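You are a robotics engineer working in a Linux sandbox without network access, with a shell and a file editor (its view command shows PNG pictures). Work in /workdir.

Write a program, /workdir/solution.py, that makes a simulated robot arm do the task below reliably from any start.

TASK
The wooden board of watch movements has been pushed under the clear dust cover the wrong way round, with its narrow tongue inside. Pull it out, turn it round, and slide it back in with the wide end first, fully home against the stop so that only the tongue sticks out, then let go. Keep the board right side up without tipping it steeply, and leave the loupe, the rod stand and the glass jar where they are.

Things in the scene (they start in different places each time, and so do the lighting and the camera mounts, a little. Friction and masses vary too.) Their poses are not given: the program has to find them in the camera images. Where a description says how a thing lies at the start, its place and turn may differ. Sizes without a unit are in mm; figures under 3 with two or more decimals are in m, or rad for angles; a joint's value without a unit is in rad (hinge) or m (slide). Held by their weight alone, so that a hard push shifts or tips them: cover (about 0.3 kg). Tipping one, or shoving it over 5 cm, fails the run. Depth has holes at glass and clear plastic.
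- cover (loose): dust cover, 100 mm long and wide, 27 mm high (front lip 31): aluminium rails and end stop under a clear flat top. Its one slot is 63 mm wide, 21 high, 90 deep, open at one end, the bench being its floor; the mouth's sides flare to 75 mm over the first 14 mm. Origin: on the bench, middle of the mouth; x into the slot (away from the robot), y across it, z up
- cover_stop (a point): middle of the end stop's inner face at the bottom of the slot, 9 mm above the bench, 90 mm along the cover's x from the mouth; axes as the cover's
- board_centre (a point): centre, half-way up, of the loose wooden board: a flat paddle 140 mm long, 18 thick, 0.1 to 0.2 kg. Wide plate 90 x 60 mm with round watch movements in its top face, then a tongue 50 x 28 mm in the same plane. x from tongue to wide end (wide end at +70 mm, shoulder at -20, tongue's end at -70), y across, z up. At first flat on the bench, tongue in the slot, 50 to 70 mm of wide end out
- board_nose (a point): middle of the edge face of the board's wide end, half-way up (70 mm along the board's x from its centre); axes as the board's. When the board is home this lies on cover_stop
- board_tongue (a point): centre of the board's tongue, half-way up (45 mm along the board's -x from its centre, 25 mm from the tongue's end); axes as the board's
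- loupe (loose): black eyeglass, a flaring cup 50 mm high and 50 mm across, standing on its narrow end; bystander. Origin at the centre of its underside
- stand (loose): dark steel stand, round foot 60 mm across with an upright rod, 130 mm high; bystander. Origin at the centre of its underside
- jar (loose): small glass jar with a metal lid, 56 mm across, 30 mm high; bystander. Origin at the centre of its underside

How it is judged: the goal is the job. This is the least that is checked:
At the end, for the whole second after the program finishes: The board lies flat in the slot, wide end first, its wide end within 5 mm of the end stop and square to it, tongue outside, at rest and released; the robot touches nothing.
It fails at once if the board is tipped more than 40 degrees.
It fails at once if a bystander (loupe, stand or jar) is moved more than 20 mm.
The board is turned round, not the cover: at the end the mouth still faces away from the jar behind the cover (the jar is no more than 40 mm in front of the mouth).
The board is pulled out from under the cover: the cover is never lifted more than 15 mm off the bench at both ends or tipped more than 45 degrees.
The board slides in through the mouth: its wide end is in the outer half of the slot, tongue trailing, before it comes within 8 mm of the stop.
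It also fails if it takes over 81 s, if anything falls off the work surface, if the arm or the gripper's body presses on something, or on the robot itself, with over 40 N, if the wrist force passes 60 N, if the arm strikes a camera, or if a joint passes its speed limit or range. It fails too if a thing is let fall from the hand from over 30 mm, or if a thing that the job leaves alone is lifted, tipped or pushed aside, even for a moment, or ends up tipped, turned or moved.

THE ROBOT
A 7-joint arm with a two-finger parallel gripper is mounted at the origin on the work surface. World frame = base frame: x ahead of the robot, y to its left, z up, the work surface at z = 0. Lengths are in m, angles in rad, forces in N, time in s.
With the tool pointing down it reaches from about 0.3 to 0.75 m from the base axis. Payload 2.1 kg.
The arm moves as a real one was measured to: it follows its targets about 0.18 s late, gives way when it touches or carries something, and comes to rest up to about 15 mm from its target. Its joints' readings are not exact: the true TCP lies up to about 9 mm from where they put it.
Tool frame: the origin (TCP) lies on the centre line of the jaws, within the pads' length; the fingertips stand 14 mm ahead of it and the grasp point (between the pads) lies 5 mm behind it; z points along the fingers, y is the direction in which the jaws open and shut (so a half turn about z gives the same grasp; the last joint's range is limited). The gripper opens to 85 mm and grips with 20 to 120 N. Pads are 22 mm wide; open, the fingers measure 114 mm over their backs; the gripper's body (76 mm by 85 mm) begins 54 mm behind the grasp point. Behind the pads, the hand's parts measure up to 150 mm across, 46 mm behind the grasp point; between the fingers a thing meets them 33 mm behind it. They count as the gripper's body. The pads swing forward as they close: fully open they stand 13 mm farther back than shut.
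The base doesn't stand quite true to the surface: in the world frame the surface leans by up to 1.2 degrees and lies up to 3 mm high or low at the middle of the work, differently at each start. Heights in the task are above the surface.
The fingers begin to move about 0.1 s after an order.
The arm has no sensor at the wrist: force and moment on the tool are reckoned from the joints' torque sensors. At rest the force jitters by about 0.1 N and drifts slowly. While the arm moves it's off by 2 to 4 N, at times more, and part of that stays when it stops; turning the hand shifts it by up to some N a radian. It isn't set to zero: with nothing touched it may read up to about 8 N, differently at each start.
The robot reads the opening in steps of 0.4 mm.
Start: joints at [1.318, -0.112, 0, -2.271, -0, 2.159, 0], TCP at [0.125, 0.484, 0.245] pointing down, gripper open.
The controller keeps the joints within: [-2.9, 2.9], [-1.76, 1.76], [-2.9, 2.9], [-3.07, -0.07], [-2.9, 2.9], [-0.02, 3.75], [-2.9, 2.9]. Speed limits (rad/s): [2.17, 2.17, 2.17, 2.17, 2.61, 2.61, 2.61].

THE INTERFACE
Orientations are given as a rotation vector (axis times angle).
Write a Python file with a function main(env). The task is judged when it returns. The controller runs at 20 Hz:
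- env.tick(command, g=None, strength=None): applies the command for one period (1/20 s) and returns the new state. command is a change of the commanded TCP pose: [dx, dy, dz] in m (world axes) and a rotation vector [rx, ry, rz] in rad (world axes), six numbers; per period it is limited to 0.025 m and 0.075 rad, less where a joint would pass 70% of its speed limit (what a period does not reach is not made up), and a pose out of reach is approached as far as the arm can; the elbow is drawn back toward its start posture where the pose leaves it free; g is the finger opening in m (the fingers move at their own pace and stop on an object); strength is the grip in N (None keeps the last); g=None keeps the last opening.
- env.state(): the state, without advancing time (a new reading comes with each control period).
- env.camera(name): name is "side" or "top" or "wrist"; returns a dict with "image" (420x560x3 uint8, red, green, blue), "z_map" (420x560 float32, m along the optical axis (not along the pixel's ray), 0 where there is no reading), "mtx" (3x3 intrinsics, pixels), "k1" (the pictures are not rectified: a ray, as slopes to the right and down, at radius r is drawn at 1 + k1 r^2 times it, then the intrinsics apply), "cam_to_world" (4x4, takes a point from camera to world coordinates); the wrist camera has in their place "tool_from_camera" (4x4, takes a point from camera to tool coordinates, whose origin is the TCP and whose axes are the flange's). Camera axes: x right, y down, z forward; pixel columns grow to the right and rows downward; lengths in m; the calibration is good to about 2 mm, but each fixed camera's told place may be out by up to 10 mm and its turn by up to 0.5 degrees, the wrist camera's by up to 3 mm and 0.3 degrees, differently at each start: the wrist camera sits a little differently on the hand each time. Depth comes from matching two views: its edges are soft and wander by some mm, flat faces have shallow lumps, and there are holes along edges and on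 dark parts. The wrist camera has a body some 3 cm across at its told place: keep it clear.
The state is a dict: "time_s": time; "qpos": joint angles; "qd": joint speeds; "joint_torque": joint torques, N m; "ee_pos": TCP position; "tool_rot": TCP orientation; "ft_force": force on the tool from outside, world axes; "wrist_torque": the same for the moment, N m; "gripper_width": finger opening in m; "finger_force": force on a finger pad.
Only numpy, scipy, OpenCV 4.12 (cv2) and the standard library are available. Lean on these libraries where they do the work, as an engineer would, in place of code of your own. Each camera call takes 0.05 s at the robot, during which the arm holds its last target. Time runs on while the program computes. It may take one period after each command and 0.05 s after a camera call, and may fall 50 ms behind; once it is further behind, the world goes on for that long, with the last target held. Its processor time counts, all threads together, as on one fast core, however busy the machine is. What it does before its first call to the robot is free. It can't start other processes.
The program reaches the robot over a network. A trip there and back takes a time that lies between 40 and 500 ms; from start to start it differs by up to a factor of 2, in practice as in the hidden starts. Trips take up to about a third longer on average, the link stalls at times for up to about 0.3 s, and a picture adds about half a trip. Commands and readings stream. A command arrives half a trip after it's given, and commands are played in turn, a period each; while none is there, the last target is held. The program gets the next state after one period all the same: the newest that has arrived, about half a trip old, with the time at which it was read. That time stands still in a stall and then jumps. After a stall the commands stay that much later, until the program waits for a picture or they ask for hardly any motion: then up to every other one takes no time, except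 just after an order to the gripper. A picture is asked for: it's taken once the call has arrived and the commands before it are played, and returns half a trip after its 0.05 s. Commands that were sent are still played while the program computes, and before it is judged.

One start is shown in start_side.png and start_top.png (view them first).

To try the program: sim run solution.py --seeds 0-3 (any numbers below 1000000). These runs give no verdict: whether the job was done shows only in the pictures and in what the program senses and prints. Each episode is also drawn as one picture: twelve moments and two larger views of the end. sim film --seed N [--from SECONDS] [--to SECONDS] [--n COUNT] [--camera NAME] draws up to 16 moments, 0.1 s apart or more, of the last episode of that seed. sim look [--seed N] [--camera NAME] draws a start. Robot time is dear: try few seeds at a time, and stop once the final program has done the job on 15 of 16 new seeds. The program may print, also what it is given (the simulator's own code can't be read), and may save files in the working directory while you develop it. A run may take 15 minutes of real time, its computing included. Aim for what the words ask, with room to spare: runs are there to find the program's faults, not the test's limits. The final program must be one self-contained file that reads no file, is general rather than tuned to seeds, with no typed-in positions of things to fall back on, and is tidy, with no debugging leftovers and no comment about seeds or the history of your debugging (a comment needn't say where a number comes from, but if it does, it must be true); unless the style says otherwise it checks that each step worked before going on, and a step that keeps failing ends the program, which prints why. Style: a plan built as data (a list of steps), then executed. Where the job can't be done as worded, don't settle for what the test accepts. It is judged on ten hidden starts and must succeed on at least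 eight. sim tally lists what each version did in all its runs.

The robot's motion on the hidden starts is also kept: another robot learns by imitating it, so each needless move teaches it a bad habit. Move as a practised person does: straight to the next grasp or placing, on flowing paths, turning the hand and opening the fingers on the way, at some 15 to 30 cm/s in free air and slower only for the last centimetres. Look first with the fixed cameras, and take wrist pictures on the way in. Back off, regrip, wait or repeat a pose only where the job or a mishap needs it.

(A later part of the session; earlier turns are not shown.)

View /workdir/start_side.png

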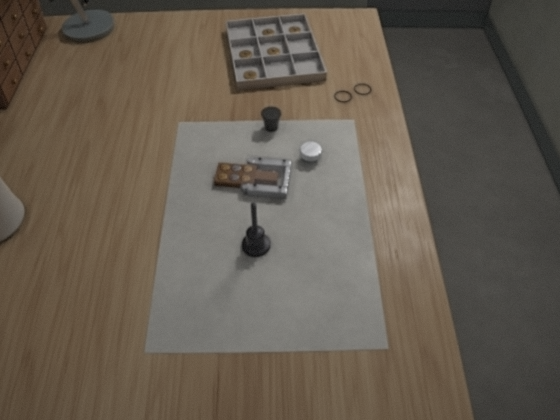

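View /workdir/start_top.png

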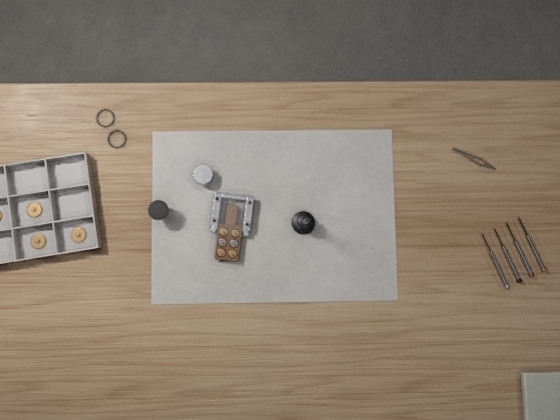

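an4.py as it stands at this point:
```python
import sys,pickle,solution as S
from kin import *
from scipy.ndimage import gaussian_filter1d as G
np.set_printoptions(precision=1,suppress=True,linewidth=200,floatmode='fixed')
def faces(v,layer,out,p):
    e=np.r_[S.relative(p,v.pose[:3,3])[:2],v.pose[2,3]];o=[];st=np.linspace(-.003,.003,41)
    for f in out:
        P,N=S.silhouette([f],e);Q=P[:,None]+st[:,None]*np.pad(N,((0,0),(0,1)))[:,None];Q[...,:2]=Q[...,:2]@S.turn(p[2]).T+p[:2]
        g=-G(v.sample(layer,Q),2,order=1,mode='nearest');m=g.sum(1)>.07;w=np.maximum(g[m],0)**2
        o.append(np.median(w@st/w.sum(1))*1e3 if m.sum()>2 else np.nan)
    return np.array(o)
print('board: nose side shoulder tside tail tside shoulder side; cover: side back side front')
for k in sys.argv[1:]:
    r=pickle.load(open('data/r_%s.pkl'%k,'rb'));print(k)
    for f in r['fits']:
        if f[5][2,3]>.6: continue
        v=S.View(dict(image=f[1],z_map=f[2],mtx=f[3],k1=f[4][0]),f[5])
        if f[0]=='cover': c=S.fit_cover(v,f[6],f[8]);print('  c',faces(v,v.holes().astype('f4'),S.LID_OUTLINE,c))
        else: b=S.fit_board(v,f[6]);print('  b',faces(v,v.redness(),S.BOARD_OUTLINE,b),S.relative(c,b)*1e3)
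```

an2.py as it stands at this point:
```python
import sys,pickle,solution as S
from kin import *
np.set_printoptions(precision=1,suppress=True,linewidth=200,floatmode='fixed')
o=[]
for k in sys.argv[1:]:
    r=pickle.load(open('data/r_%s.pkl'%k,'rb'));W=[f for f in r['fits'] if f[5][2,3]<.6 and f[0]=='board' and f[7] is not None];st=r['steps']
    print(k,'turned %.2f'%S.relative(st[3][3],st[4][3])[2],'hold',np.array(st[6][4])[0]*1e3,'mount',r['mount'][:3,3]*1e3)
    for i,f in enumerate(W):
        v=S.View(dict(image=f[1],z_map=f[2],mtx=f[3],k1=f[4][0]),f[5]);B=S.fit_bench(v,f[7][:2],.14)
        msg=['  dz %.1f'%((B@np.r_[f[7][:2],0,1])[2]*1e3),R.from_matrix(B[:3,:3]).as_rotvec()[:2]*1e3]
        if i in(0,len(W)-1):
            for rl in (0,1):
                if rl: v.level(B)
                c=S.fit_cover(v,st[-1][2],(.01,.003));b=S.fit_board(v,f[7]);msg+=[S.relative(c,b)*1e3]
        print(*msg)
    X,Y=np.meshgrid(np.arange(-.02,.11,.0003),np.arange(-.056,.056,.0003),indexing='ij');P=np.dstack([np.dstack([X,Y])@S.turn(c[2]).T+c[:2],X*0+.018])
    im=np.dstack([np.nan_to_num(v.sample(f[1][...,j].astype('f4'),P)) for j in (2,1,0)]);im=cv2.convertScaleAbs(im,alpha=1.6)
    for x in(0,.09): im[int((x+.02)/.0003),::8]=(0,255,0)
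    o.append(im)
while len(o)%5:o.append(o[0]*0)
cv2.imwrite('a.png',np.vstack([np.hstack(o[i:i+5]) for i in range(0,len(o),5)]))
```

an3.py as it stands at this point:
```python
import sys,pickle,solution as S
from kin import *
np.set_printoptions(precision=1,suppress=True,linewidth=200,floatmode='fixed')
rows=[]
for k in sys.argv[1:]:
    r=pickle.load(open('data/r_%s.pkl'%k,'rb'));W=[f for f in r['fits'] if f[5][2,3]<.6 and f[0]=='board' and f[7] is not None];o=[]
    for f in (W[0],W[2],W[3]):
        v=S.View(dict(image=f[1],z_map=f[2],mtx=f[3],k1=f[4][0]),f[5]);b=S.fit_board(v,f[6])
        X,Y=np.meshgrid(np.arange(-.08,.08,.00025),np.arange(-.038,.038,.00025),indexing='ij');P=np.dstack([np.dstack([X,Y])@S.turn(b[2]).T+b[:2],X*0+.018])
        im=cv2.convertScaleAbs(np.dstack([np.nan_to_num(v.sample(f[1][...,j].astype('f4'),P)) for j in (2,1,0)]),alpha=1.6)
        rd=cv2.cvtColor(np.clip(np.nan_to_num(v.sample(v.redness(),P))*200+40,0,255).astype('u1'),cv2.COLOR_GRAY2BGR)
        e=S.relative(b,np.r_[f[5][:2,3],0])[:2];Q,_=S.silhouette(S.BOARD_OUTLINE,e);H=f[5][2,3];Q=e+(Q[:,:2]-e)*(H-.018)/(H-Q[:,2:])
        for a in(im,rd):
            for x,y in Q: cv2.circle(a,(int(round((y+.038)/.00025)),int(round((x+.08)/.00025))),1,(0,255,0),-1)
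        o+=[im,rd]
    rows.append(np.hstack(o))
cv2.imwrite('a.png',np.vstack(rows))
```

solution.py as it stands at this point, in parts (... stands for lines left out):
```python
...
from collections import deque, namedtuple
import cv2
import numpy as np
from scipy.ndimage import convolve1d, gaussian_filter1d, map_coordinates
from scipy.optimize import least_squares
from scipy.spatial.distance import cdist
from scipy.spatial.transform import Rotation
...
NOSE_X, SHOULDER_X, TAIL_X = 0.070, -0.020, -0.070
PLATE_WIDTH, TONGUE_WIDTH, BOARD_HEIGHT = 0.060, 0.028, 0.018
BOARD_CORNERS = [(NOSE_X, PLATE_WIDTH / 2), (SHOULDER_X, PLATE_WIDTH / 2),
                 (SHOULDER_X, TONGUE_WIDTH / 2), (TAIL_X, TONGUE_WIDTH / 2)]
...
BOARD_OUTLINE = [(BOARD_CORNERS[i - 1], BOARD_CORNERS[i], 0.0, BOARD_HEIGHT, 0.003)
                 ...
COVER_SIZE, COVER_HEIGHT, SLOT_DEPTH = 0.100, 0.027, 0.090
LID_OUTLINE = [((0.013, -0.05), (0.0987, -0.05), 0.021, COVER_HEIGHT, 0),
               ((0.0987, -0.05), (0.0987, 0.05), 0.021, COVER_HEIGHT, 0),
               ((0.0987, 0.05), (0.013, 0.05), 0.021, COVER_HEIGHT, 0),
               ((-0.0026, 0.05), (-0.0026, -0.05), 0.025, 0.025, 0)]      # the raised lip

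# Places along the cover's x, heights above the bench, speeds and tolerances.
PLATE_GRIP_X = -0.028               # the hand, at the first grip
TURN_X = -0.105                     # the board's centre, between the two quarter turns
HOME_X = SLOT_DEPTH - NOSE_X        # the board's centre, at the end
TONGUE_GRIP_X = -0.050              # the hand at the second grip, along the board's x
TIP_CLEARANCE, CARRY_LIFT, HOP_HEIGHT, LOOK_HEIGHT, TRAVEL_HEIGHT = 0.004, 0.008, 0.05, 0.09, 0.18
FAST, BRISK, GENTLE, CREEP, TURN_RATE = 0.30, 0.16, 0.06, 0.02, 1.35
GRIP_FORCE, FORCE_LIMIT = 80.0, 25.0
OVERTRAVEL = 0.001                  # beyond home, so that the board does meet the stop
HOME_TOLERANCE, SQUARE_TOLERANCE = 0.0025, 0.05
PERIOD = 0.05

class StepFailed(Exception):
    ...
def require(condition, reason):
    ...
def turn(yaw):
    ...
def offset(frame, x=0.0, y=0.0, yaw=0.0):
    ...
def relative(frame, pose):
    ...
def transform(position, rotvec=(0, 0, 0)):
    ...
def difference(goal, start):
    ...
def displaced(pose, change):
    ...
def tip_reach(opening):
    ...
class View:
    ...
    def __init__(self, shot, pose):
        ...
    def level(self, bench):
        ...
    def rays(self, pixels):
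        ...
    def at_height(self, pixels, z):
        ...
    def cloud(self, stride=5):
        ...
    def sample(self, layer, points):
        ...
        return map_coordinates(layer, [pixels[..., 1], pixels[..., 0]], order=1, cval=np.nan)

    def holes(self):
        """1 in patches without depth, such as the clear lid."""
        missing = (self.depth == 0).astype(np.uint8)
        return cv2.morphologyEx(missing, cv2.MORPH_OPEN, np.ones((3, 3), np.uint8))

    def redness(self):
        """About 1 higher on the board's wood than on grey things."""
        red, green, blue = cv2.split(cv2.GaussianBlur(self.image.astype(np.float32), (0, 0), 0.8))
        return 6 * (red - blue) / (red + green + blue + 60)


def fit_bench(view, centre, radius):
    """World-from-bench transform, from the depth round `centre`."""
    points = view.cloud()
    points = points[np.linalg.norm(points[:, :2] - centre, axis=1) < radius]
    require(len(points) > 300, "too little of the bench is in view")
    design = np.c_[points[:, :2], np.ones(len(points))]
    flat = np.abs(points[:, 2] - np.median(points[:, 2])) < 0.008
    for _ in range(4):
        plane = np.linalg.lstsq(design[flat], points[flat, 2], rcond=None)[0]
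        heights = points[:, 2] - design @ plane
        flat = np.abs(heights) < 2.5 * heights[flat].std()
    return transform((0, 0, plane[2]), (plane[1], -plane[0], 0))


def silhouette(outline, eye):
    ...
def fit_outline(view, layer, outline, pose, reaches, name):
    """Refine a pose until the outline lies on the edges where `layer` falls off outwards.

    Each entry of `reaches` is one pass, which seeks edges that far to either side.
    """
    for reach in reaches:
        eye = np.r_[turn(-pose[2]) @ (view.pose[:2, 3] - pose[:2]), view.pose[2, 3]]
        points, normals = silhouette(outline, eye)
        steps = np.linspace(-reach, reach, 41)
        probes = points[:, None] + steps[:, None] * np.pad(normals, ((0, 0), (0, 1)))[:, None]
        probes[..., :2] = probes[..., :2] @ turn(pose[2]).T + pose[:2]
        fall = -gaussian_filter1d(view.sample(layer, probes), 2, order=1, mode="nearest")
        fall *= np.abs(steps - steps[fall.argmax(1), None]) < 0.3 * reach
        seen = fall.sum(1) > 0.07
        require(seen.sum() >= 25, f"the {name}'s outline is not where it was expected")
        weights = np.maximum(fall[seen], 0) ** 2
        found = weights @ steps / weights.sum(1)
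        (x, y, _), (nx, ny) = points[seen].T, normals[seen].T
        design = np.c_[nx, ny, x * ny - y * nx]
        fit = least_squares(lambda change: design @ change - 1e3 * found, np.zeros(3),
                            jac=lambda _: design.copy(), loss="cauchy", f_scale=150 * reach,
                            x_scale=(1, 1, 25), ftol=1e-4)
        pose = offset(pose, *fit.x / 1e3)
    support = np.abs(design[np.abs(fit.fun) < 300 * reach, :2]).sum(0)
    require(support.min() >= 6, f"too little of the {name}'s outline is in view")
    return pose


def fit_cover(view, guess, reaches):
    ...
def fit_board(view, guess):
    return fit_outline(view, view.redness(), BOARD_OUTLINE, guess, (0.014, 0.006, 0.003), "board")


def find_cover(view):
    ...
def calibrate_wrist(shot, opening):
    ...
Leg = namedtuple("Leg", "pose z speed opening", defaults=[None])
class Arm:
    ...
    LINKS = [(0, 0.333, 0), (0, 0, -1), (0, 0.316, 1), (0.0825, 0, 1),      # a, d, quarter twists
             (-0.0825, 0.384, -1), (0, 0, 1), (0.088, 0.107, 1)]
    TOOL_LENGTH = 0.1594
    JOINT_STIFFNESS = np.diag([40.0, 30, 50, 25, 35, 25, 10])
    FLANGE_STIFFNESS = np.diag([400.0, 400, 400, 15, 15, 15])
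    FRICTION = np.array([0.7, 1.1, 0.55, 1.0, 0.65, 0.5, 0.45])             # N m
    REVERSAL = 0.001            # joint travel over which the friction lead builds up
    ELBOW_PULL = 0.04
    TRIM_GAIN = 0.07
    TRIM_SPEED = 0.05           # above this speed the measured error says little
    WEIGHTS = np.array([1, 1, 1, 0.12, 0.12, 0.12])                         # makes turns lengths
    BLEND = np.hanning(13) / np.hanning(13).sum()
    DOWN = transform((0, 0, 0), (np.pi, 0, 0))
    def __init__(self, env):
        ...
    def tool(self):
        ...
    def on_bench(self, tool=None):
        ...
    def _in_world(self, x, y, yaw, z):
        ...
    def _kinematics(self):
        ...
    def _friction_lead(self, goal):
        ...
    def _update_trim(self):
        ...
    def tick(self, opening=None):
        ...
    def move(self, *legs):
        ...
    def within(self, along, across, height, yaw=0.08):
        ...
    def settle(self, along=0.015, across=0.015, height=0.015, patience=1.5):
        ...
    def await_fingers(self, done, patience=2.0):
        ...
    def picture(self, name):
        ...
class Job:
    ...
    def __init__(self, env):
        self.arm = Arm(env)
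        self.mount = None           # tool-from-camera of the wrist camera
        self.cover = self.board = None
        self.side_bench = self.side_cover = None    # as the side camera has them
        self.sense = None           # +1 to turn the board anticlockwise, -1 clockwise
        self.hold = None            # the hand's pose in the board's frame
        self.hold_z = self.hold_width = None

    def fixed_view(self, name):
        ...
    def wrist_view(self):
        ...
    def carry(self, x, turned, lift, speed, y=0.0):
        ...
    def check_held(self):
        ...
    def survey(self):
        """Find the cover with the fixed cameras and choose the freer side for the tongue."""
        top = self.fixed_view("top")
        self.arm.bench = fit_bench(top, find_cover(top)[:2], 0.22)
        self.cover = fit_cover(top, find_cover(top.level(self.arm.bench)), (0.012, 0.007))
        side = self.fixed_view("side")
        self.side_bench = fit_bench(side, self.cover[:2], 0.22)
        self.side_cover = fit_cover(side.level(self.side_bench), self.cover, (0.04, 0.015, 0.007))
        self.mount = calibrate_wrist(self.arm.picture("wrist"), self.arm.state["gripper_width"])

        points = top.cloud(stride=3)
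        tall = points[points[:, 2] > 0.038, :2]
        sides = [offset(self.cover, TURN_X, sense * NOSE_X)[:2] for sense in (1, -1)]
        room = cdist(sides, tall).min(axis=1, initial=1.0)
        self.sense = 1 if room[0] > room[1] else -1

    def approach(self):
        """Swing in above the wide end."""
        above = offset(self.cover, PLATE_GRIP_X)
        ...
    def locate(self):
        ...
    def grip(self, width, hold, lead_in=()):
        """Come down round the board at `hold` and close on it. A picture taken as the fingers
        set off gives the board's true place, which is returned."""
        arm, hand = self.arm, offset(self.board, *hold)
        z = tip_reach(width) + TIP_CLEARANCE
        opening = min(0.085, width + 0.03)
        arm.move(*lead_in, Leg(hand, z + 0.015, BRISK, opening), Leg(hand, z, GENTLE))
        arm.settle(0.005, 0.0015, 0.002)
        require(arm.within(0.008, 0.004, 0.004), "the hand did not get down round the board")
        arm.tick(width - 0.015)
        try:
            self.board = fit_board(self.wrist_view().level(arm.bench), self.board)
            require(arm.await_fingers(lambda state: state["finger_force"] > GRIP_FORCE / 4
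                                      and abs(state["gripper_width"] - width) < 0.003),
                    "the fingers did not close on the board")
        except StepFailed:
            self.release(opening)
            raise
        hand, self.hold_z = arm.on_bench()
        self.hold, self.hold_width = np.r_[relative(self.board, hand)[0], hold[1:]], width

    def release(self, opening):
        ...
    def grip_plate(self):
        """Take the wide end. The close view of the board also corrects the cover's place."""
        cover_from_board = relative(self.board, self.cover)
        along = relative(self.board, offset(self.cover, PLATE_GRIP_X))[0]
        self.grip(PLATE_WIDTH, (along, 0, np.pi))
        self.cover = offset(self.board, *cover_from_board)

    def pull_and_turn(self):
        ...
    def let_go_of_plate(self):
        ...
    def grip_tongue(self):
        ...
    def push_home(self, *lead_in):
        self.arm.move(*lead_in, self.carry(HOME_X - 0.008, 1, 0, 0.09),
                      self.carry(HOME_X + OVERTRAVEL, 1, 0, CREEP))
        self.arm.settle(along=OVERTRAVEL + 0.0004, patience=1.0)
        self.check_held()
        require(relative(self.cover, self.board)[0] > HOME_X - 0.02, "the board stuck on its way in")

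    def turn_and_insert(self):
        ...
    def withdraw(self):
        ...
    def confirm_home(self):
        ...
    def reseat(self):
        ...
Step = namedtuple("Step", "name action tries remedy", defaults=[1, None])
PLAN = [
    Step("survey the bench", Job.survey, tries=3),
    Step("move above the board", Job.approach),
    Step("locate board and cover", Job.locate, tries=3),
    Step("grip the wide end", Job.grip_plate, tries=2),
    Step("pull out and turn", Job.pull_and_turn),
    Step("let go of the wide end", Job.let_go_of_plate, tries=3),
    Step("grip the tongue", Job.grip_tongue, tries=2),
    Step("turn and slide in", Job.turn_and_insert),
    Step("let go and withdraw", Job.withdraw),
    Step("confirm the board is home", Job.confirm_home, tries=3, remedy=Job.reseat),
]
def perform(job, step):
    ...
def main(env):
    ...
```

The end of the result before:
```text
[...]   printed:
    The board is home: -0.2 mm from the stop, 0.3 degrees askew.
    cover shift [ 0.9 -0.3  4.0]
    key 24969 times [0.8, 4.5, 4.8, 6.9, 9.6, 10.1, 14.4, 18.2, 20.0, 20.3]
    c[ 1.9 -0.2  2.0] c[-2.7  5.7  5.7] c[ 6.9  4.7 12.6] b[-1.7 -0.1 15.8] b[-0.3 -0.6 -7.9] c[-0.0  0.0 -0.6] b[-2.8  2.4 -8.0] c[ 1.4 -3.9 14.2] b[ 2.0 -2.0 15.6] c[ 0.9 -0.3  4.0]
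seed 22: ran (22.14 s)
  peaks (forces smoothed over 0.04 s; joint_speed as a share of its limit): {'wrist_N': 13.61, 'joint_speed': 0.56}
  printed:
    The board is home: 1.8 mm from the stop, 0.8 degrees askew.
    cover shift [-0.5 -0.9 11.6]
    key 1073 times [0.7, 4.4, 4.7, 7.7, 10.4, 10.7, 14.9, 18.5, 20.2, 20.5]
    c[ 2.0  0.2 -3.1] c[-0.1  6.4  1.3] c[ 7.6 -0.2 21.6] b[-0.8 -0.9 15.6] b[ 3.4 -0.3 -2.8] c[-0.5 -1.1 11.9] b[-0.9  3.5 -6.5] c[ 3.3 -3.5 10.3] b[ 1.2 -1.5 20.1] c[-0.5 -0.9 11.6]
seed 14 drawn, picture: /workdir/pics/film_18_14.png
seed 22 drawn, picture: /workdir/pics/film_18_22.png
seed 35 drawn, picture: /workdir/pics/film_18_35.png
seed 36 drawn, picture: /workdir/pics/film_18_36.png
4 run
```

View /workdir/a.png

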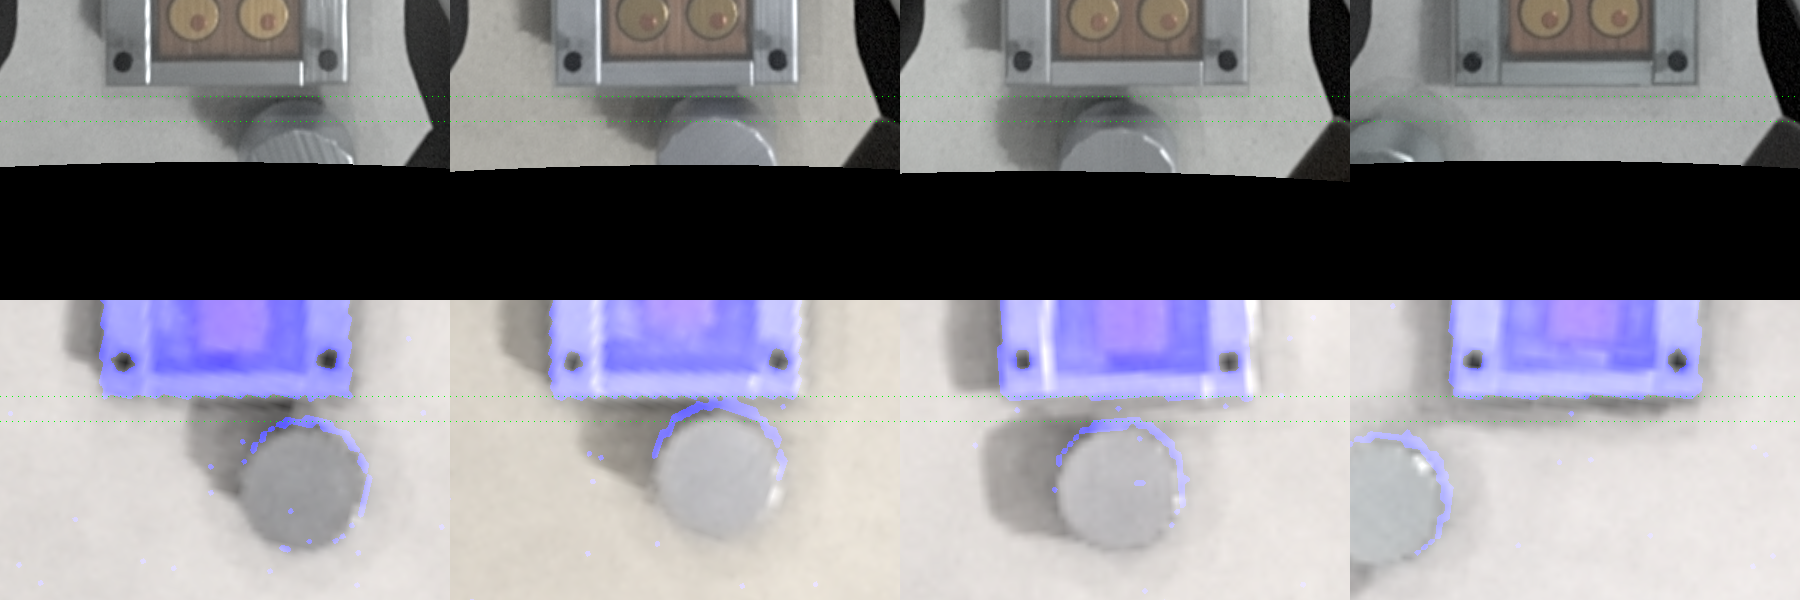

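```bash
cd /workdir; python3 an.py 1073; python3 an4.py 1073 82963 89793 24969;  python3 an2.py 1073 82963 89793 24969; sed -i 's/S.silhouette(S.BOARD_OUTLINE,e)/S.silhouette(S.BOARD_OUTLINE,np.r_[e,f[5][2,3]])/; s/W\[0\],W\[2\],W\[3\]/W[0],W[1],W[2]/' an3.py; python3 an3.py 1073
```

View /workdir/b.png

View /workdir/a.png

```text
board: nose side shoulder tside tail tside shoulder side; cover: side back side front
1073
  c [-0.4  nan -0.3 -0.0]
  b [ 0.5 -0.2 -2.2 -0.1  nan -0.3 -2.1 -0.2] [   10.8     0.9 -3126.0]
  b [-0.0 -0.2  nan  nan  nan  nan  nan -0.1] [    7.4     1.1 -3128.9]
  b [ nan  nan  0.3 -0.2 -0.2 -0.0  0.6  0.1] [-111.6   -0.5 1579.0]
  c [-0.2  0.0 -0.3 -0.1]
  b [-0.0 -0.2  0.0 -0.5 -0.9 -0.2  0.1 -0.1] [18.2  0.5 13.7]
82963
  c [-0.3  nan -0.3  0.0]
  b [-0.7 -0.1 -0.2 -0.3  nan -0.7  0.0 -0.3] [   11.0     0.1 -3131.3]
  b [-0.0 -0.0  nan  nan  nan  nan  nan -0.0] [   11.6     0.9 -3129.4]
  b [ nan  nan  0.5 -0.1 -0.1 -0.6  0.2  nan] [-108.6    3.0 1584.8]
  c [-0.3  0.1 -0.3  0.0]
  b [-0.4 -0.1  1.4 -0.5  0.4 -0.3  1.2 -0.1] [20.8  0.3  6.0]
89793
  c [-0.4  nan -0.3  0.0]
  b [-0.6 -0.2 -0.4 -0.1  nan -0.5 -0.2 -0.3] [    1.6    -0.7 -3125.4]
  b [-0.1 -0.3  nan  nan  nan  nan  nan -0.2] [    0.7     0.2 -3130.0]
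  b [ nan  nan  0.5 -0.1 -0.2 -0.1  0.4  nan] [-109.3    3.1 1576.0]
  c [-0.3  0.1 -0.4  0.1]
  b [-0.3  0.2  1.3 -0.3  0.4 -0.1  1.3 -0.2] [20.5 -0.5 16.4]
24969
  c [-0.2  nan -0.2 -0.0]
  b [ 0.0 -0.1  0.0  0.0  nan -0.3  0.2 -0.1] [   11.7     0.1 -3125.8]
  b [ 0.0 -0.2  nan  nan  nan  nan  nan -0.1] [   11.9     0.7 -3133.7]
  b [ nan  nan  0.0  1.0 -0.2  0.2  0.4 -0.1] [-108.3   -1.3 1571.1]
  c [-0.3 -0.1 -0.3 -0.0]
  b [-0.3 -0.2  1.1 -0.5  1.3 -0.1  0.9 -0.2] [20.2  0.6  4.4]
1073 turned -1.57 hold -49.26733801767342 mount [ -72.4  -11.6 -128.8]
  dz -0.0 [0.0 0.6] [   10.8     0.9 -3126.0] [   10.8     0.9 -3126.1]
  dz 0.3 [-1.7 -1.1]
  dz -0.8 [-6.7 -3.5]
  dz 0.1 [-5.4 -1.3] [18.3  0.5 13.8] [18.2  0.4 16.0]
82963 turned -1.56 hold -50.71418407286676 mount [ -72.4  -11.4 -127.1]
  dz -0.0 [-0.0  0.3] [   11.0     0.1 -3131.3] [   11.0     0.1 -3131.4]
  dz 0.8 [ 0.7 -2.7]
  dz -0.2 [-4.0 -2.3]
  dz -0.1 [-5.1  0.4] [20.8  0.3  5.9] [20.9  0.3  6.6]
89793 turned -1.57 hold -51.36771433681909 mount [ -72.4  -11.6 -129.7]
  dz 0.0 [-0.1 -0.2] [    1.6    -0.7 -3125.5] [    1.6    -0.7 -3125.5]
  dz 0.2 [-0.7 -0.6]
  dz -0.5 [-0.4  0.1]
  dz 0.1 [-4.6 -1.0] [20.5 -0.5 16.4] [20.5 -0.5 17.8]
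24969 turned -1.57 hold -46.7694580097763 mount [ -72.4  -11.0 -129.3]
  dz -0.1 [-0.2  2.2] [   11.7     0.1 -3125.7] [   11.7     0.1 -3125.7]
  dz -0.3 [-0.1  0.3]
  dz -0.9 [-4.4 -5.1]
  dz -0.8 [-6.4  1.8] [20.2  0.6  4.5] [20.6  0.6  6.4]
```

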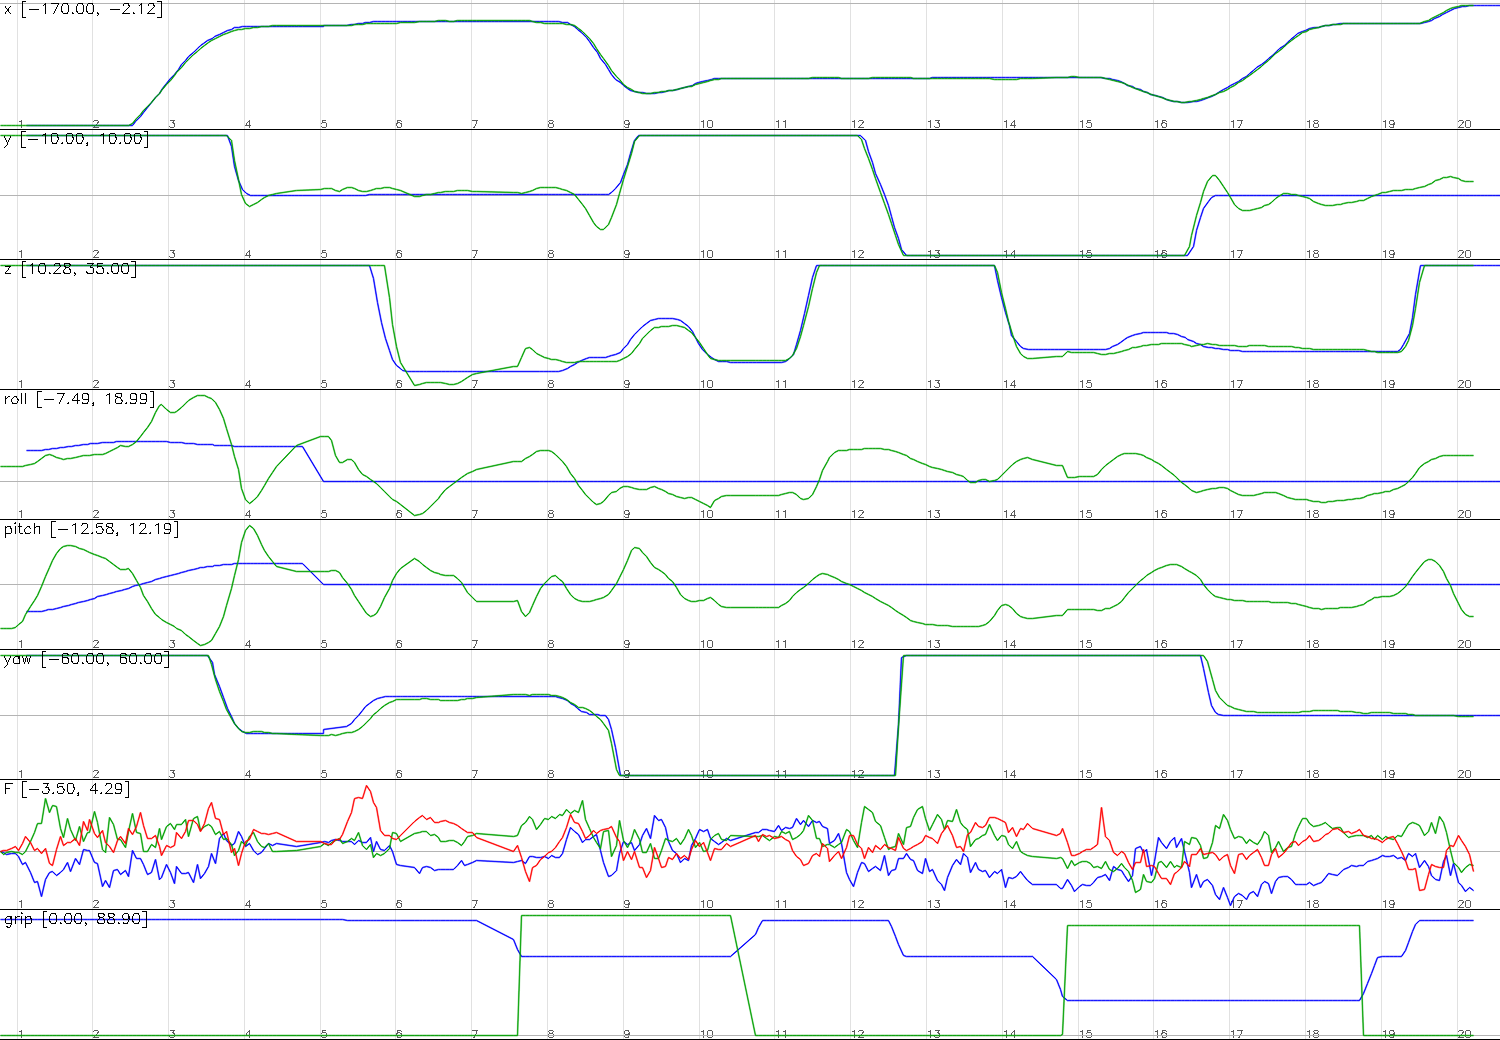

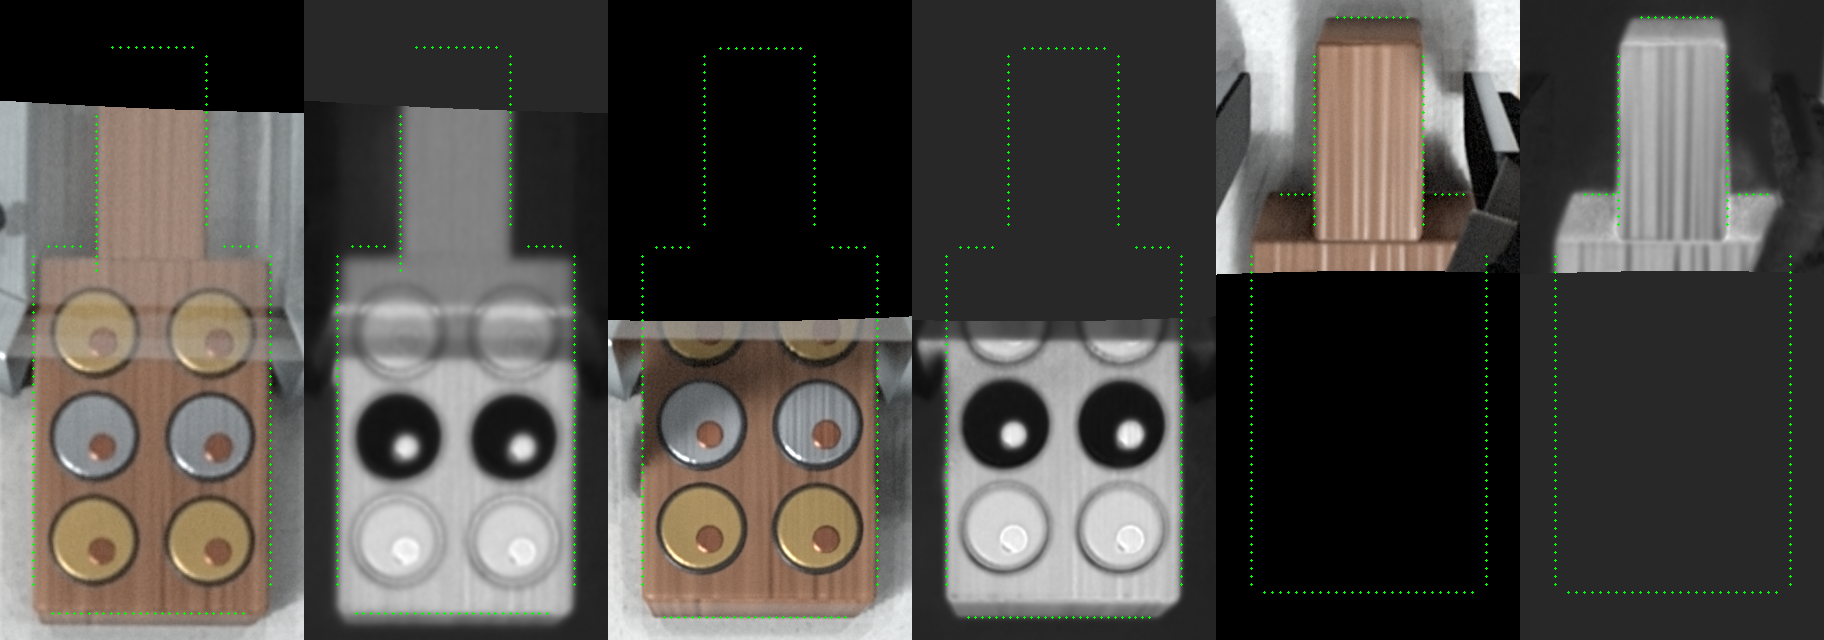

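```bash
cd /workdir; python3 - <<'E'
s=open('solution.py').read()
a=s.index("    def redness");b=s.index("\n\ndef fit_bench")
s=s[:a]+'''    def redness(self):
        """0 on grey things and 1 on bare wood, even on its paler faces; less under the lid."""
        red, green, blue = cv2.split(cv2.GaussianBlur(self.image.astype(np.float32), (0, 0), 0.6))
        tint = (red - blue) / (red + green + blue + 60)
        return np.clip((tint - np.percentile(tint[::4, ::4], 35)) / 0.085, 0, 1)
'''+s[b:]
s=s.replace("fall.sum(1) > 0.07","fall.sum(1) > 0.15")
open('solution.py','w').write(s)
E
python3 an4.py 1073 82963 89793 24969 95397 63178 2950 56226 32378 | grep -v '  c'
```

```text
board: nose side shoulder tside tail tside shoulder side; cover: side back side front
1073
  b [-0.6  0.1 -0.5 -0.1  nan -0.3 -0.2  0.1] [    7.9     0.9 -3126.2]
  b [-0.0  0.1  nan  nan  nan  nan  nan  0.2] [    7.4     1.2 -3129.2]
  b [ nan  nan  0.7  0.0 -0.3  0.1  0.7  0.2] [-111.5   -0.5 1577.7]
  b [-0.1 -0.3  0.3  0.1 -0.4  0.1  0.5 -0.2] [18.3  0.5 14.3]
82963
  b [-0.6  0.0 -0.1 -0.3  nan -0.7  0.1 -0.1] [   11.0     0.1 -3131.4]
  b [-0.0  0.1  nan  nan  nan  nan  nan  0.1] [   11.6     0.9 -3128.5]
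  b [ nan  nan  0.5 -0.1 -0.2 -0.2  0.2  nan] [-109.0    3.0 1588.8]
  b [-0.6 -0.3  1.4 -0.3  0.4 -0.3  1.3 -0.3] [20.9  0.3  6.6]
89793
  b [-0.4  0.1 -0.6 -0.4  nan -0.6 -0.2  0.0] [    1.3    -0.7 -3124.8]
  b [-0.0  0.0  nan  nan  nan  nan  nan  0.1] [    0.7     0.2 -3130.3]
  b [ nan  nan  0.8  0.1 -0.2  0.1  0.7 -0.5] [-109.1    3.0 1571.2]
  b [-0.7 -0.9  0.9  0.1  0.4  0.1  1.1 -0.6] [19.9 -0.3 19.3]
24969
  b [ 0.2  0.2  0.4 -0.0  nan -0.3  0.5  0.2] [   11.3     0.2 -3127.2]
  b [0.1 0.1 nan nan nan nan nan 0.2] [   11.5     0.9 -3132.0]
  b [ nan  nan  nan  nan -0.1  0.1  0.4 -0.8] [-107.2   -1.5 1557.4]
  b [-0.6 -0.4  1.9  0.2  1.9  0.1  1.8 -0.4] [20.4  0.6  5.8]
95397
  b [ 0.1  0.2 -0.1  0.1  nan -0.4 -0.0  0.2] [   14.1     0.8 -3129.7]
  b [0.0 0.2 nan nan nan nan nan 0.2] [   13.1     2.2 -3132.5]
  b [ nan  nan  1.2  0.1 -0.2  0.1  0.4  nan] [-110.3    1.8 1586.3]
  b [ 0.5 -0.3  0.6  0.2  0.4  0.2  1.0 -0.2] [19.7  0.6  5.3]
63178
  b [ 0.0  0.1 -0.3 -0.0  nan -0.3 -0.2  0.3] [  10.5    0.4 3137.6]
  b [0.0 0.1 nan nan nan nan nan 0.2] [   9.9    1.4 3134.6]
  b [ nan  nan  0.7  0.4 -0.2  0.2  0.6  nan] [-109.1    4.4 1580.3]
  b [ 0.3 -0.6  0.6  0.3  0.2  0.2  0.7 -0.3] [19.7  1.1  1.0]
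2950
  b [ 0.7  0.0 -1.6 -0.2  nan -0.2 -1.4  0.0] [    2.8    -0.0 -3139.2]
  b [0.0 0.1 nan nan nan nan nan 0.2] [   1.1    1.1 3138.4]
  b [ nan  nan  0.5  0.0 -0.2  0.1  0.4  nan] [-109.0    3.5 1584.0]
  b [-0.3 -0.9  0.7 -0.3  0.4  0.0  0.6 -0.2] [20.0  0.7 11.7]
56226
  b [-0.0  0.2  0.2 -0.7  nan -0.3 -0.4  0.2] [   5.0   -0.5 3135.9]
  b [ 0.0 -0.2  nan  nan  nan  nan  nan -0.1] [    5.4     1.6 -3138.8]
  b [ nan  nan  0.7  0.0 -0.2 -0.1  1.0  nan] [-109.7   -0.4 1610.1]
  b [-0.2 -0.3  0.2  0.3 -1.3  0.2 -0.1 -0.2] [18.7  0.3 13.2]
32378
  b [-0.4  0.1 -0.2 -0.1  nan -0.4  0.0  0.1] [   10.4    -0.1 -3140.6]
  b [-0.0 -0.2  nan  nan  nan  nan  nan -0.1] [   10.7     1.4 -3137.9]
  b [ nan  nan  0.3  0.3 -0.0  0.2  0.2  0.1] [ -106.5     3.3 -1575.1]
  b [-0.4 -1.3 -0.2  0.0 -0.7  0.1  0.1 -0.3] [17.3  0.6 18.0]
```

```bash
cd /workdir; python3 - <<'E'
s=open('solution.py').read()
def rep(a,b):
    global s
    assert s.count(a)==1,a
    s=s.replace(a,b)
a=s.index("    def redness");b=s.index("\n\ndef fit_bench")
s=s[:a]+'''    def redness(self, near):
        """0 on the grey things round the pose `near`, 1 on bare wood, less under the lid."""
        red, green, blue = cv2.split(cv2.GaussianBlur(self.image.astype(np.float32), (0, 0), 0.6))
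        tint = (red - blue) / (red + green + blue + 60)
        patch = np.mgrid[-0.09:0.09:30j, -0.09:0.09:30j, 0:1].reshape(3, -1).T + (*near[:2], 0)
        return np.clip((tint - np.nanpercentile(self.sample(tint, patch), 30)) / 0.08, 0, 1)
'''+s[b:]
rep('''    return fit_outline(view, view.redness(), BOARD_OUTLINE, guess, (0.014, 0.006, 0.003), "board")''','''    reaches = (0.014, 0.006, 0.004, 0.003)
    return fit_outline(view, view.redness(guess), BOARD_OUTLINE, guess, reaches, "board")''')
rep('''        self.sense = 1 if room[0] > room[1] else -1
''','''        self.sense = 1 if room[0] > room[1] else -1
        x, y = ((points[points[:, 2] > 0.015, :2] - self.cover[:2]) @ turn(self.cover[2])).T
        close_behind = (x > COVER_SIZE) & (x < COVER_SIZE + 0.014) & (np.abs(y) < COVER_SIZE / 2)
        self.overtravel = 0.0 if close_behind.sum() > 3 else OVERTRAVEL
''')
rep("top.cloud(stride=3)","top.cloud(stride=1)")
rep('''and choose the freer side for the tongue."""''','''and see how much room the bystanders leave:
        the tongue swings to the freer side, and a jar close behind the cover forbids overtravel."""''')
rep("        self.hold = None ","        self.overtravel = None\n        self.hold = None ")
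rep("self.carry(HOME_X + OVERTRAVEL,","self.carry(HOME_X + self.overtravel,")
rep("along=OVERTRAVEL + 0.0004","along=self.overtravel + 0.0006")
rep('''The close view of the board also corrects the cover's place."""
        cover_from_board = relative(self.board, self.cover)
''','''The close view of the board also corrects the cover's place:
        fully across the slot, where it is sharpest, and by half otherwise."""
        from_above = self.board
''')
rep('''        self.cover = offset(self.board, *cover_from_board)
''','''        corrected = offset(from_above, *relative(from_above, self.board) * (0.5, 1, 0.5))
        self.cover = offset(corrected, *relative(from_above, self.cover))
''')
rep("Leg(hand, z + 0.015, BRISK, opening), Leg(hand, z, GENTLE))\n        arm.settle(0.005, 0.0015, 0.002)","Leg(hand, z + 0.018, BRISK, opening), Leg(hand, z, GENTLE))\n        arm.settle(0.005, 0.0015, 0.003)")
rep("TRAVEL_HEIGHT = 0.004,","TRAVEL_HEIGHT = 0.005,")
open('solution.py','w').write(s)
E
sed -i 's/v.redness()/v.redness(f[6])/' an3.py an4.py
python3 an4.py 1073 82963 89793 24969 95397 63178 2950 56226 32378 | grep -v '  c'
cat > tail2.py <<'E'

def _wrap(name):
    f=getattr(Job,name)
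    def g(j,*a):
        f(j,*a);b=fit_board(j.wrist_view().level(j.arm.bench),j.board);print(name,'in hand',relative(j.arm.on_bench()[0],offset(b,*j.hold))*1e3,'over',j.overtravel,j.sense)
    setattr(Job,name,g)
_wrap('grip');_wrap('push_home')
E
cat solution.py tail.py tail2.py > dev.py; sim run dev.py --seeds 30,38 | tee out.txt
```

```text
board: nose side shoulder tside tail tside shoulder side; cover: side back side front
1073
  b [-0.5  0.1 -0.5 -0.1  nan -0.3 -0.3  0.2] [    7.9     0.9 -3126.3]
  b [-0.0  0.2  nan  nan  nan  nan  nan  0.2] [    7.4     1.1 -3129.3]
  b [ nan  nan  0.7  0.1 -0.2  0.1  0.7  0.2] [-111.4   -0.6 1576.2]
  b [-0.1 -0.3  0.3  0.2 -0.2  0.2  0.6 -0.2] [18.3  0.5 14.1]
82963
  b [-0.6  0.1 -0.2 -0.3  nan -0.7  0.0 -0.1] [   11.0     0.1 -3131.0]
  b [-0.0  0.2  nan  nan  nan  nan  nan  0.1] [   11.6     0.9 -3128.5]
  b [ nan  nan  0.6  0.0 -0.2 -0.2  0.2  nan] [-109.0    3.0 1587.9]
  b [-0.6 -0.3  1.4 -0.2  0.5 -0.3  1.3 -0.3] [20.9  0.3  7.4]
89793
  b [-0.2  0.2 -0.5 -0.3  nan -0.6 -0.2  0.1] [    1.4    -0.7 -3124.9]
  b [0.0 0.1 nan nan nan nan nan 0.1] [    0.7     0.1 -3130.4]
  b [ nan  nan  0.8  0.1 -0.2  0.1  0.9 -0.4] [-109.2    3.0 1573.4]
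  b [-0.7 -0.9  1.0  0.2  0.5  0.1  1.2 -0.6] [19.9 -0.4 19.4]
24969
  b [ 0.2  0.3  0.4  0.0  nan -0.3  0.5  0.3] [   11.2     0.2 -3127.0]
  b [0.1 0.1 nan nan nan nan nan 0.2] [   11.4     0.9 -3131.8]
  b [ nan  nan  nan  nan -0.1  0.1  0.3 -1.0] [-107.0   -1.5 1554.4]
  b [-0.6 -0.4  1.9  0.2  2.0  0.2  1.8 -0.3] [20.4  0.6  5.4]
95397
  b [ 0.1  0.3 -0.0  0.1  nan -0.4  0.0  0.3] [   14.1     0.8 -3129.8]
  b [0.0 0.3 nan nan nan nan nan 0.2] [   13.1     2.2 -3132.7]
  b [ nan  nan  1.3  0.2 -0.2  0.1  0.4  nan] [-110.2    1.7 1585.0]
  b [ 0.6 -0.3  0.6  0.3  0.3  0.3  1.0 -0.2] [19.6  0.7  5.2]
63178
  b [ 0.0  0.2 -0.3 -0.0  nan -0.2 -0.2  0.3] [  10.4    0.5 3137.6]
  b [0.0 0.1 nan nan nan nan nan 0.2] [   9.9    1.4 3134.4]
  b [ nan  nan  1.0  0.4 -0.2  0.2  0.5  nan] [-108.9    4.4 1576.1]
  b [ 0.4 -0.6  0.6  0.4  0.2  0.3  0.7 -0.3] [19.6  1.2  0.8]
2950
  b [ 0.7  0.1 -1.5 -0.2  nan -0.2 -1.3  0.1] [    2.6    -0.0 -3139.4]
  b [0.0 0.1 nan nan nan nan nan 0.3] [   1.1    1.1 3138.4]
  b [ nan  nan  0.5  0.1 -0.2  0.1  0.3  nan] [-109.0    3.5 1582.6]
  b [-0.2 -0.9  0.8 -0.2  0.4  0.0  0.5 -0.2] [19.9  0.7 12.4]
56226
  b [ 0.1  0.2  0.2 -0.6  nan -0.3 -0.4  0.2] [   5.0   -0.5 3135.9]
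  b [ 0.1 -0.1  nan  nan  nan  nan  nan -0.1] [    5.4     1.6 -3138.5]
  b [ nan  nan  0.8  0.1 -0.2 -0.1  1.0  nan] [-109.6   -0.3 1609.0]
  b [-0.2 -0.3  0.4  0.3 -1.1  0.3  0.1 -0.1] [18.7  0.3 12.7]
32378
  b [-0.3  0.2 -0.2 -0.1  nan -0.4  0.0  0.1] [   10.4    -0.1 -3140.9]
  b [-0.0 -0.1  nan  nan  nan  nan  nan -0.1] [   10.7     1.4 -3137.1]
  b [ nan  nan  0.3  0.4 -0.1  0.2  0.2  0.1] [ -106.6     3.4 -1576.0]
  b [-0.4 -1.3 -0.1  0.1 -0.5  0.2  0.3 -0.3] [17.4  0.6 17.8]
seed 30: ran (21.12 s)
  peaks (forces smoothed over 0.04 s; joint_speed as a share of its limit): {'wrist_N': 16.51, 'joint_speed': 0.56}
  printed:
    grip in hand [ 0.3 -0.4  8.9] over 0.001 -1
    grip in hand [  0.4   0.0 -20.0] over 0.001 -1
    push_home in hand [ 0.2 -0.1  3.6] over 0.001 -1
    The board is home: 1.0 mm from the stop, 0.2 degrees askew.
    cover shift [ 2.1 -0.9 15.1]
    key 43723 times [0.6, 3.7, 4.0, 6.0, 8.7, 9.0, 13.4, 17.3, 19.1, 19.5]
    c[ 2.0  0.2 -1.9] c[10.8  8.4 -4.7] c[14.7  3.1 11.8] b[-2.6 -0.6 -7.8] b[ 0.5 -0.6  6.8] b[-1.3  0.2 -0.5] c[ 0.0  0.1 -0.9] b[ 0.6  1.9 -6.9] b[  0.4  -3.8 -14.3] b[0.4 0.1 2.2] c[ 2.0 -4.2  6.5] b[ 1.5 -2.7 10.0] c[ 2.1 -0.9 15.1]
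seed 38: ran (21.82 s)
  peaks (forces smoothed over 0.04 s; joint_speed as a share of its limit): {'wrist_N': 14.79, 'joint_speed': 0.53}
  printed:
    grip in hand [ 0.9 -0.8  6.3] over 0.001 -1
    grip in hand [  0.6  -0.0 -33.8] over 0.001 -1
    push_home in hand [ 0.3 -0.1 -5.9] over 0.001 -1
    The board is home: 0.8 mm from the stop, 0.2 degrees askew.
    cover shift [ 1.0 -0.9  7.4]
    key 39114 times [0.5, 4.4, 4.6, 6.5, 9.3, 9.7, 14.3, 18.5, 20.1, 20.3]
    c[ 1.9 -0.6  5.9] c[-4.6  2.2 -3.3] c[ -4.6 -10.6  12.2] b[-6.0  0.6  2.6] b[ 0.1 -0.6 -3.0] b[-2.5  0.7 10.0] c[-0.0 -0.1 -0.3] b[0.0 2.9 0.1] b[  0.0  -5.1 -31.1] b[ 0.7 -0.3 -6.0] c[ 1.1 -3.5 11.0] b[ 1.0 -2.1 15.1] c[ 1.0 -0.9  7.4]
seed 30 drawn, picture: /workdir/pics/film_20_30.png
seed 38 drawn, picture: /workdir/pics/film_20_38.png
2 run
```

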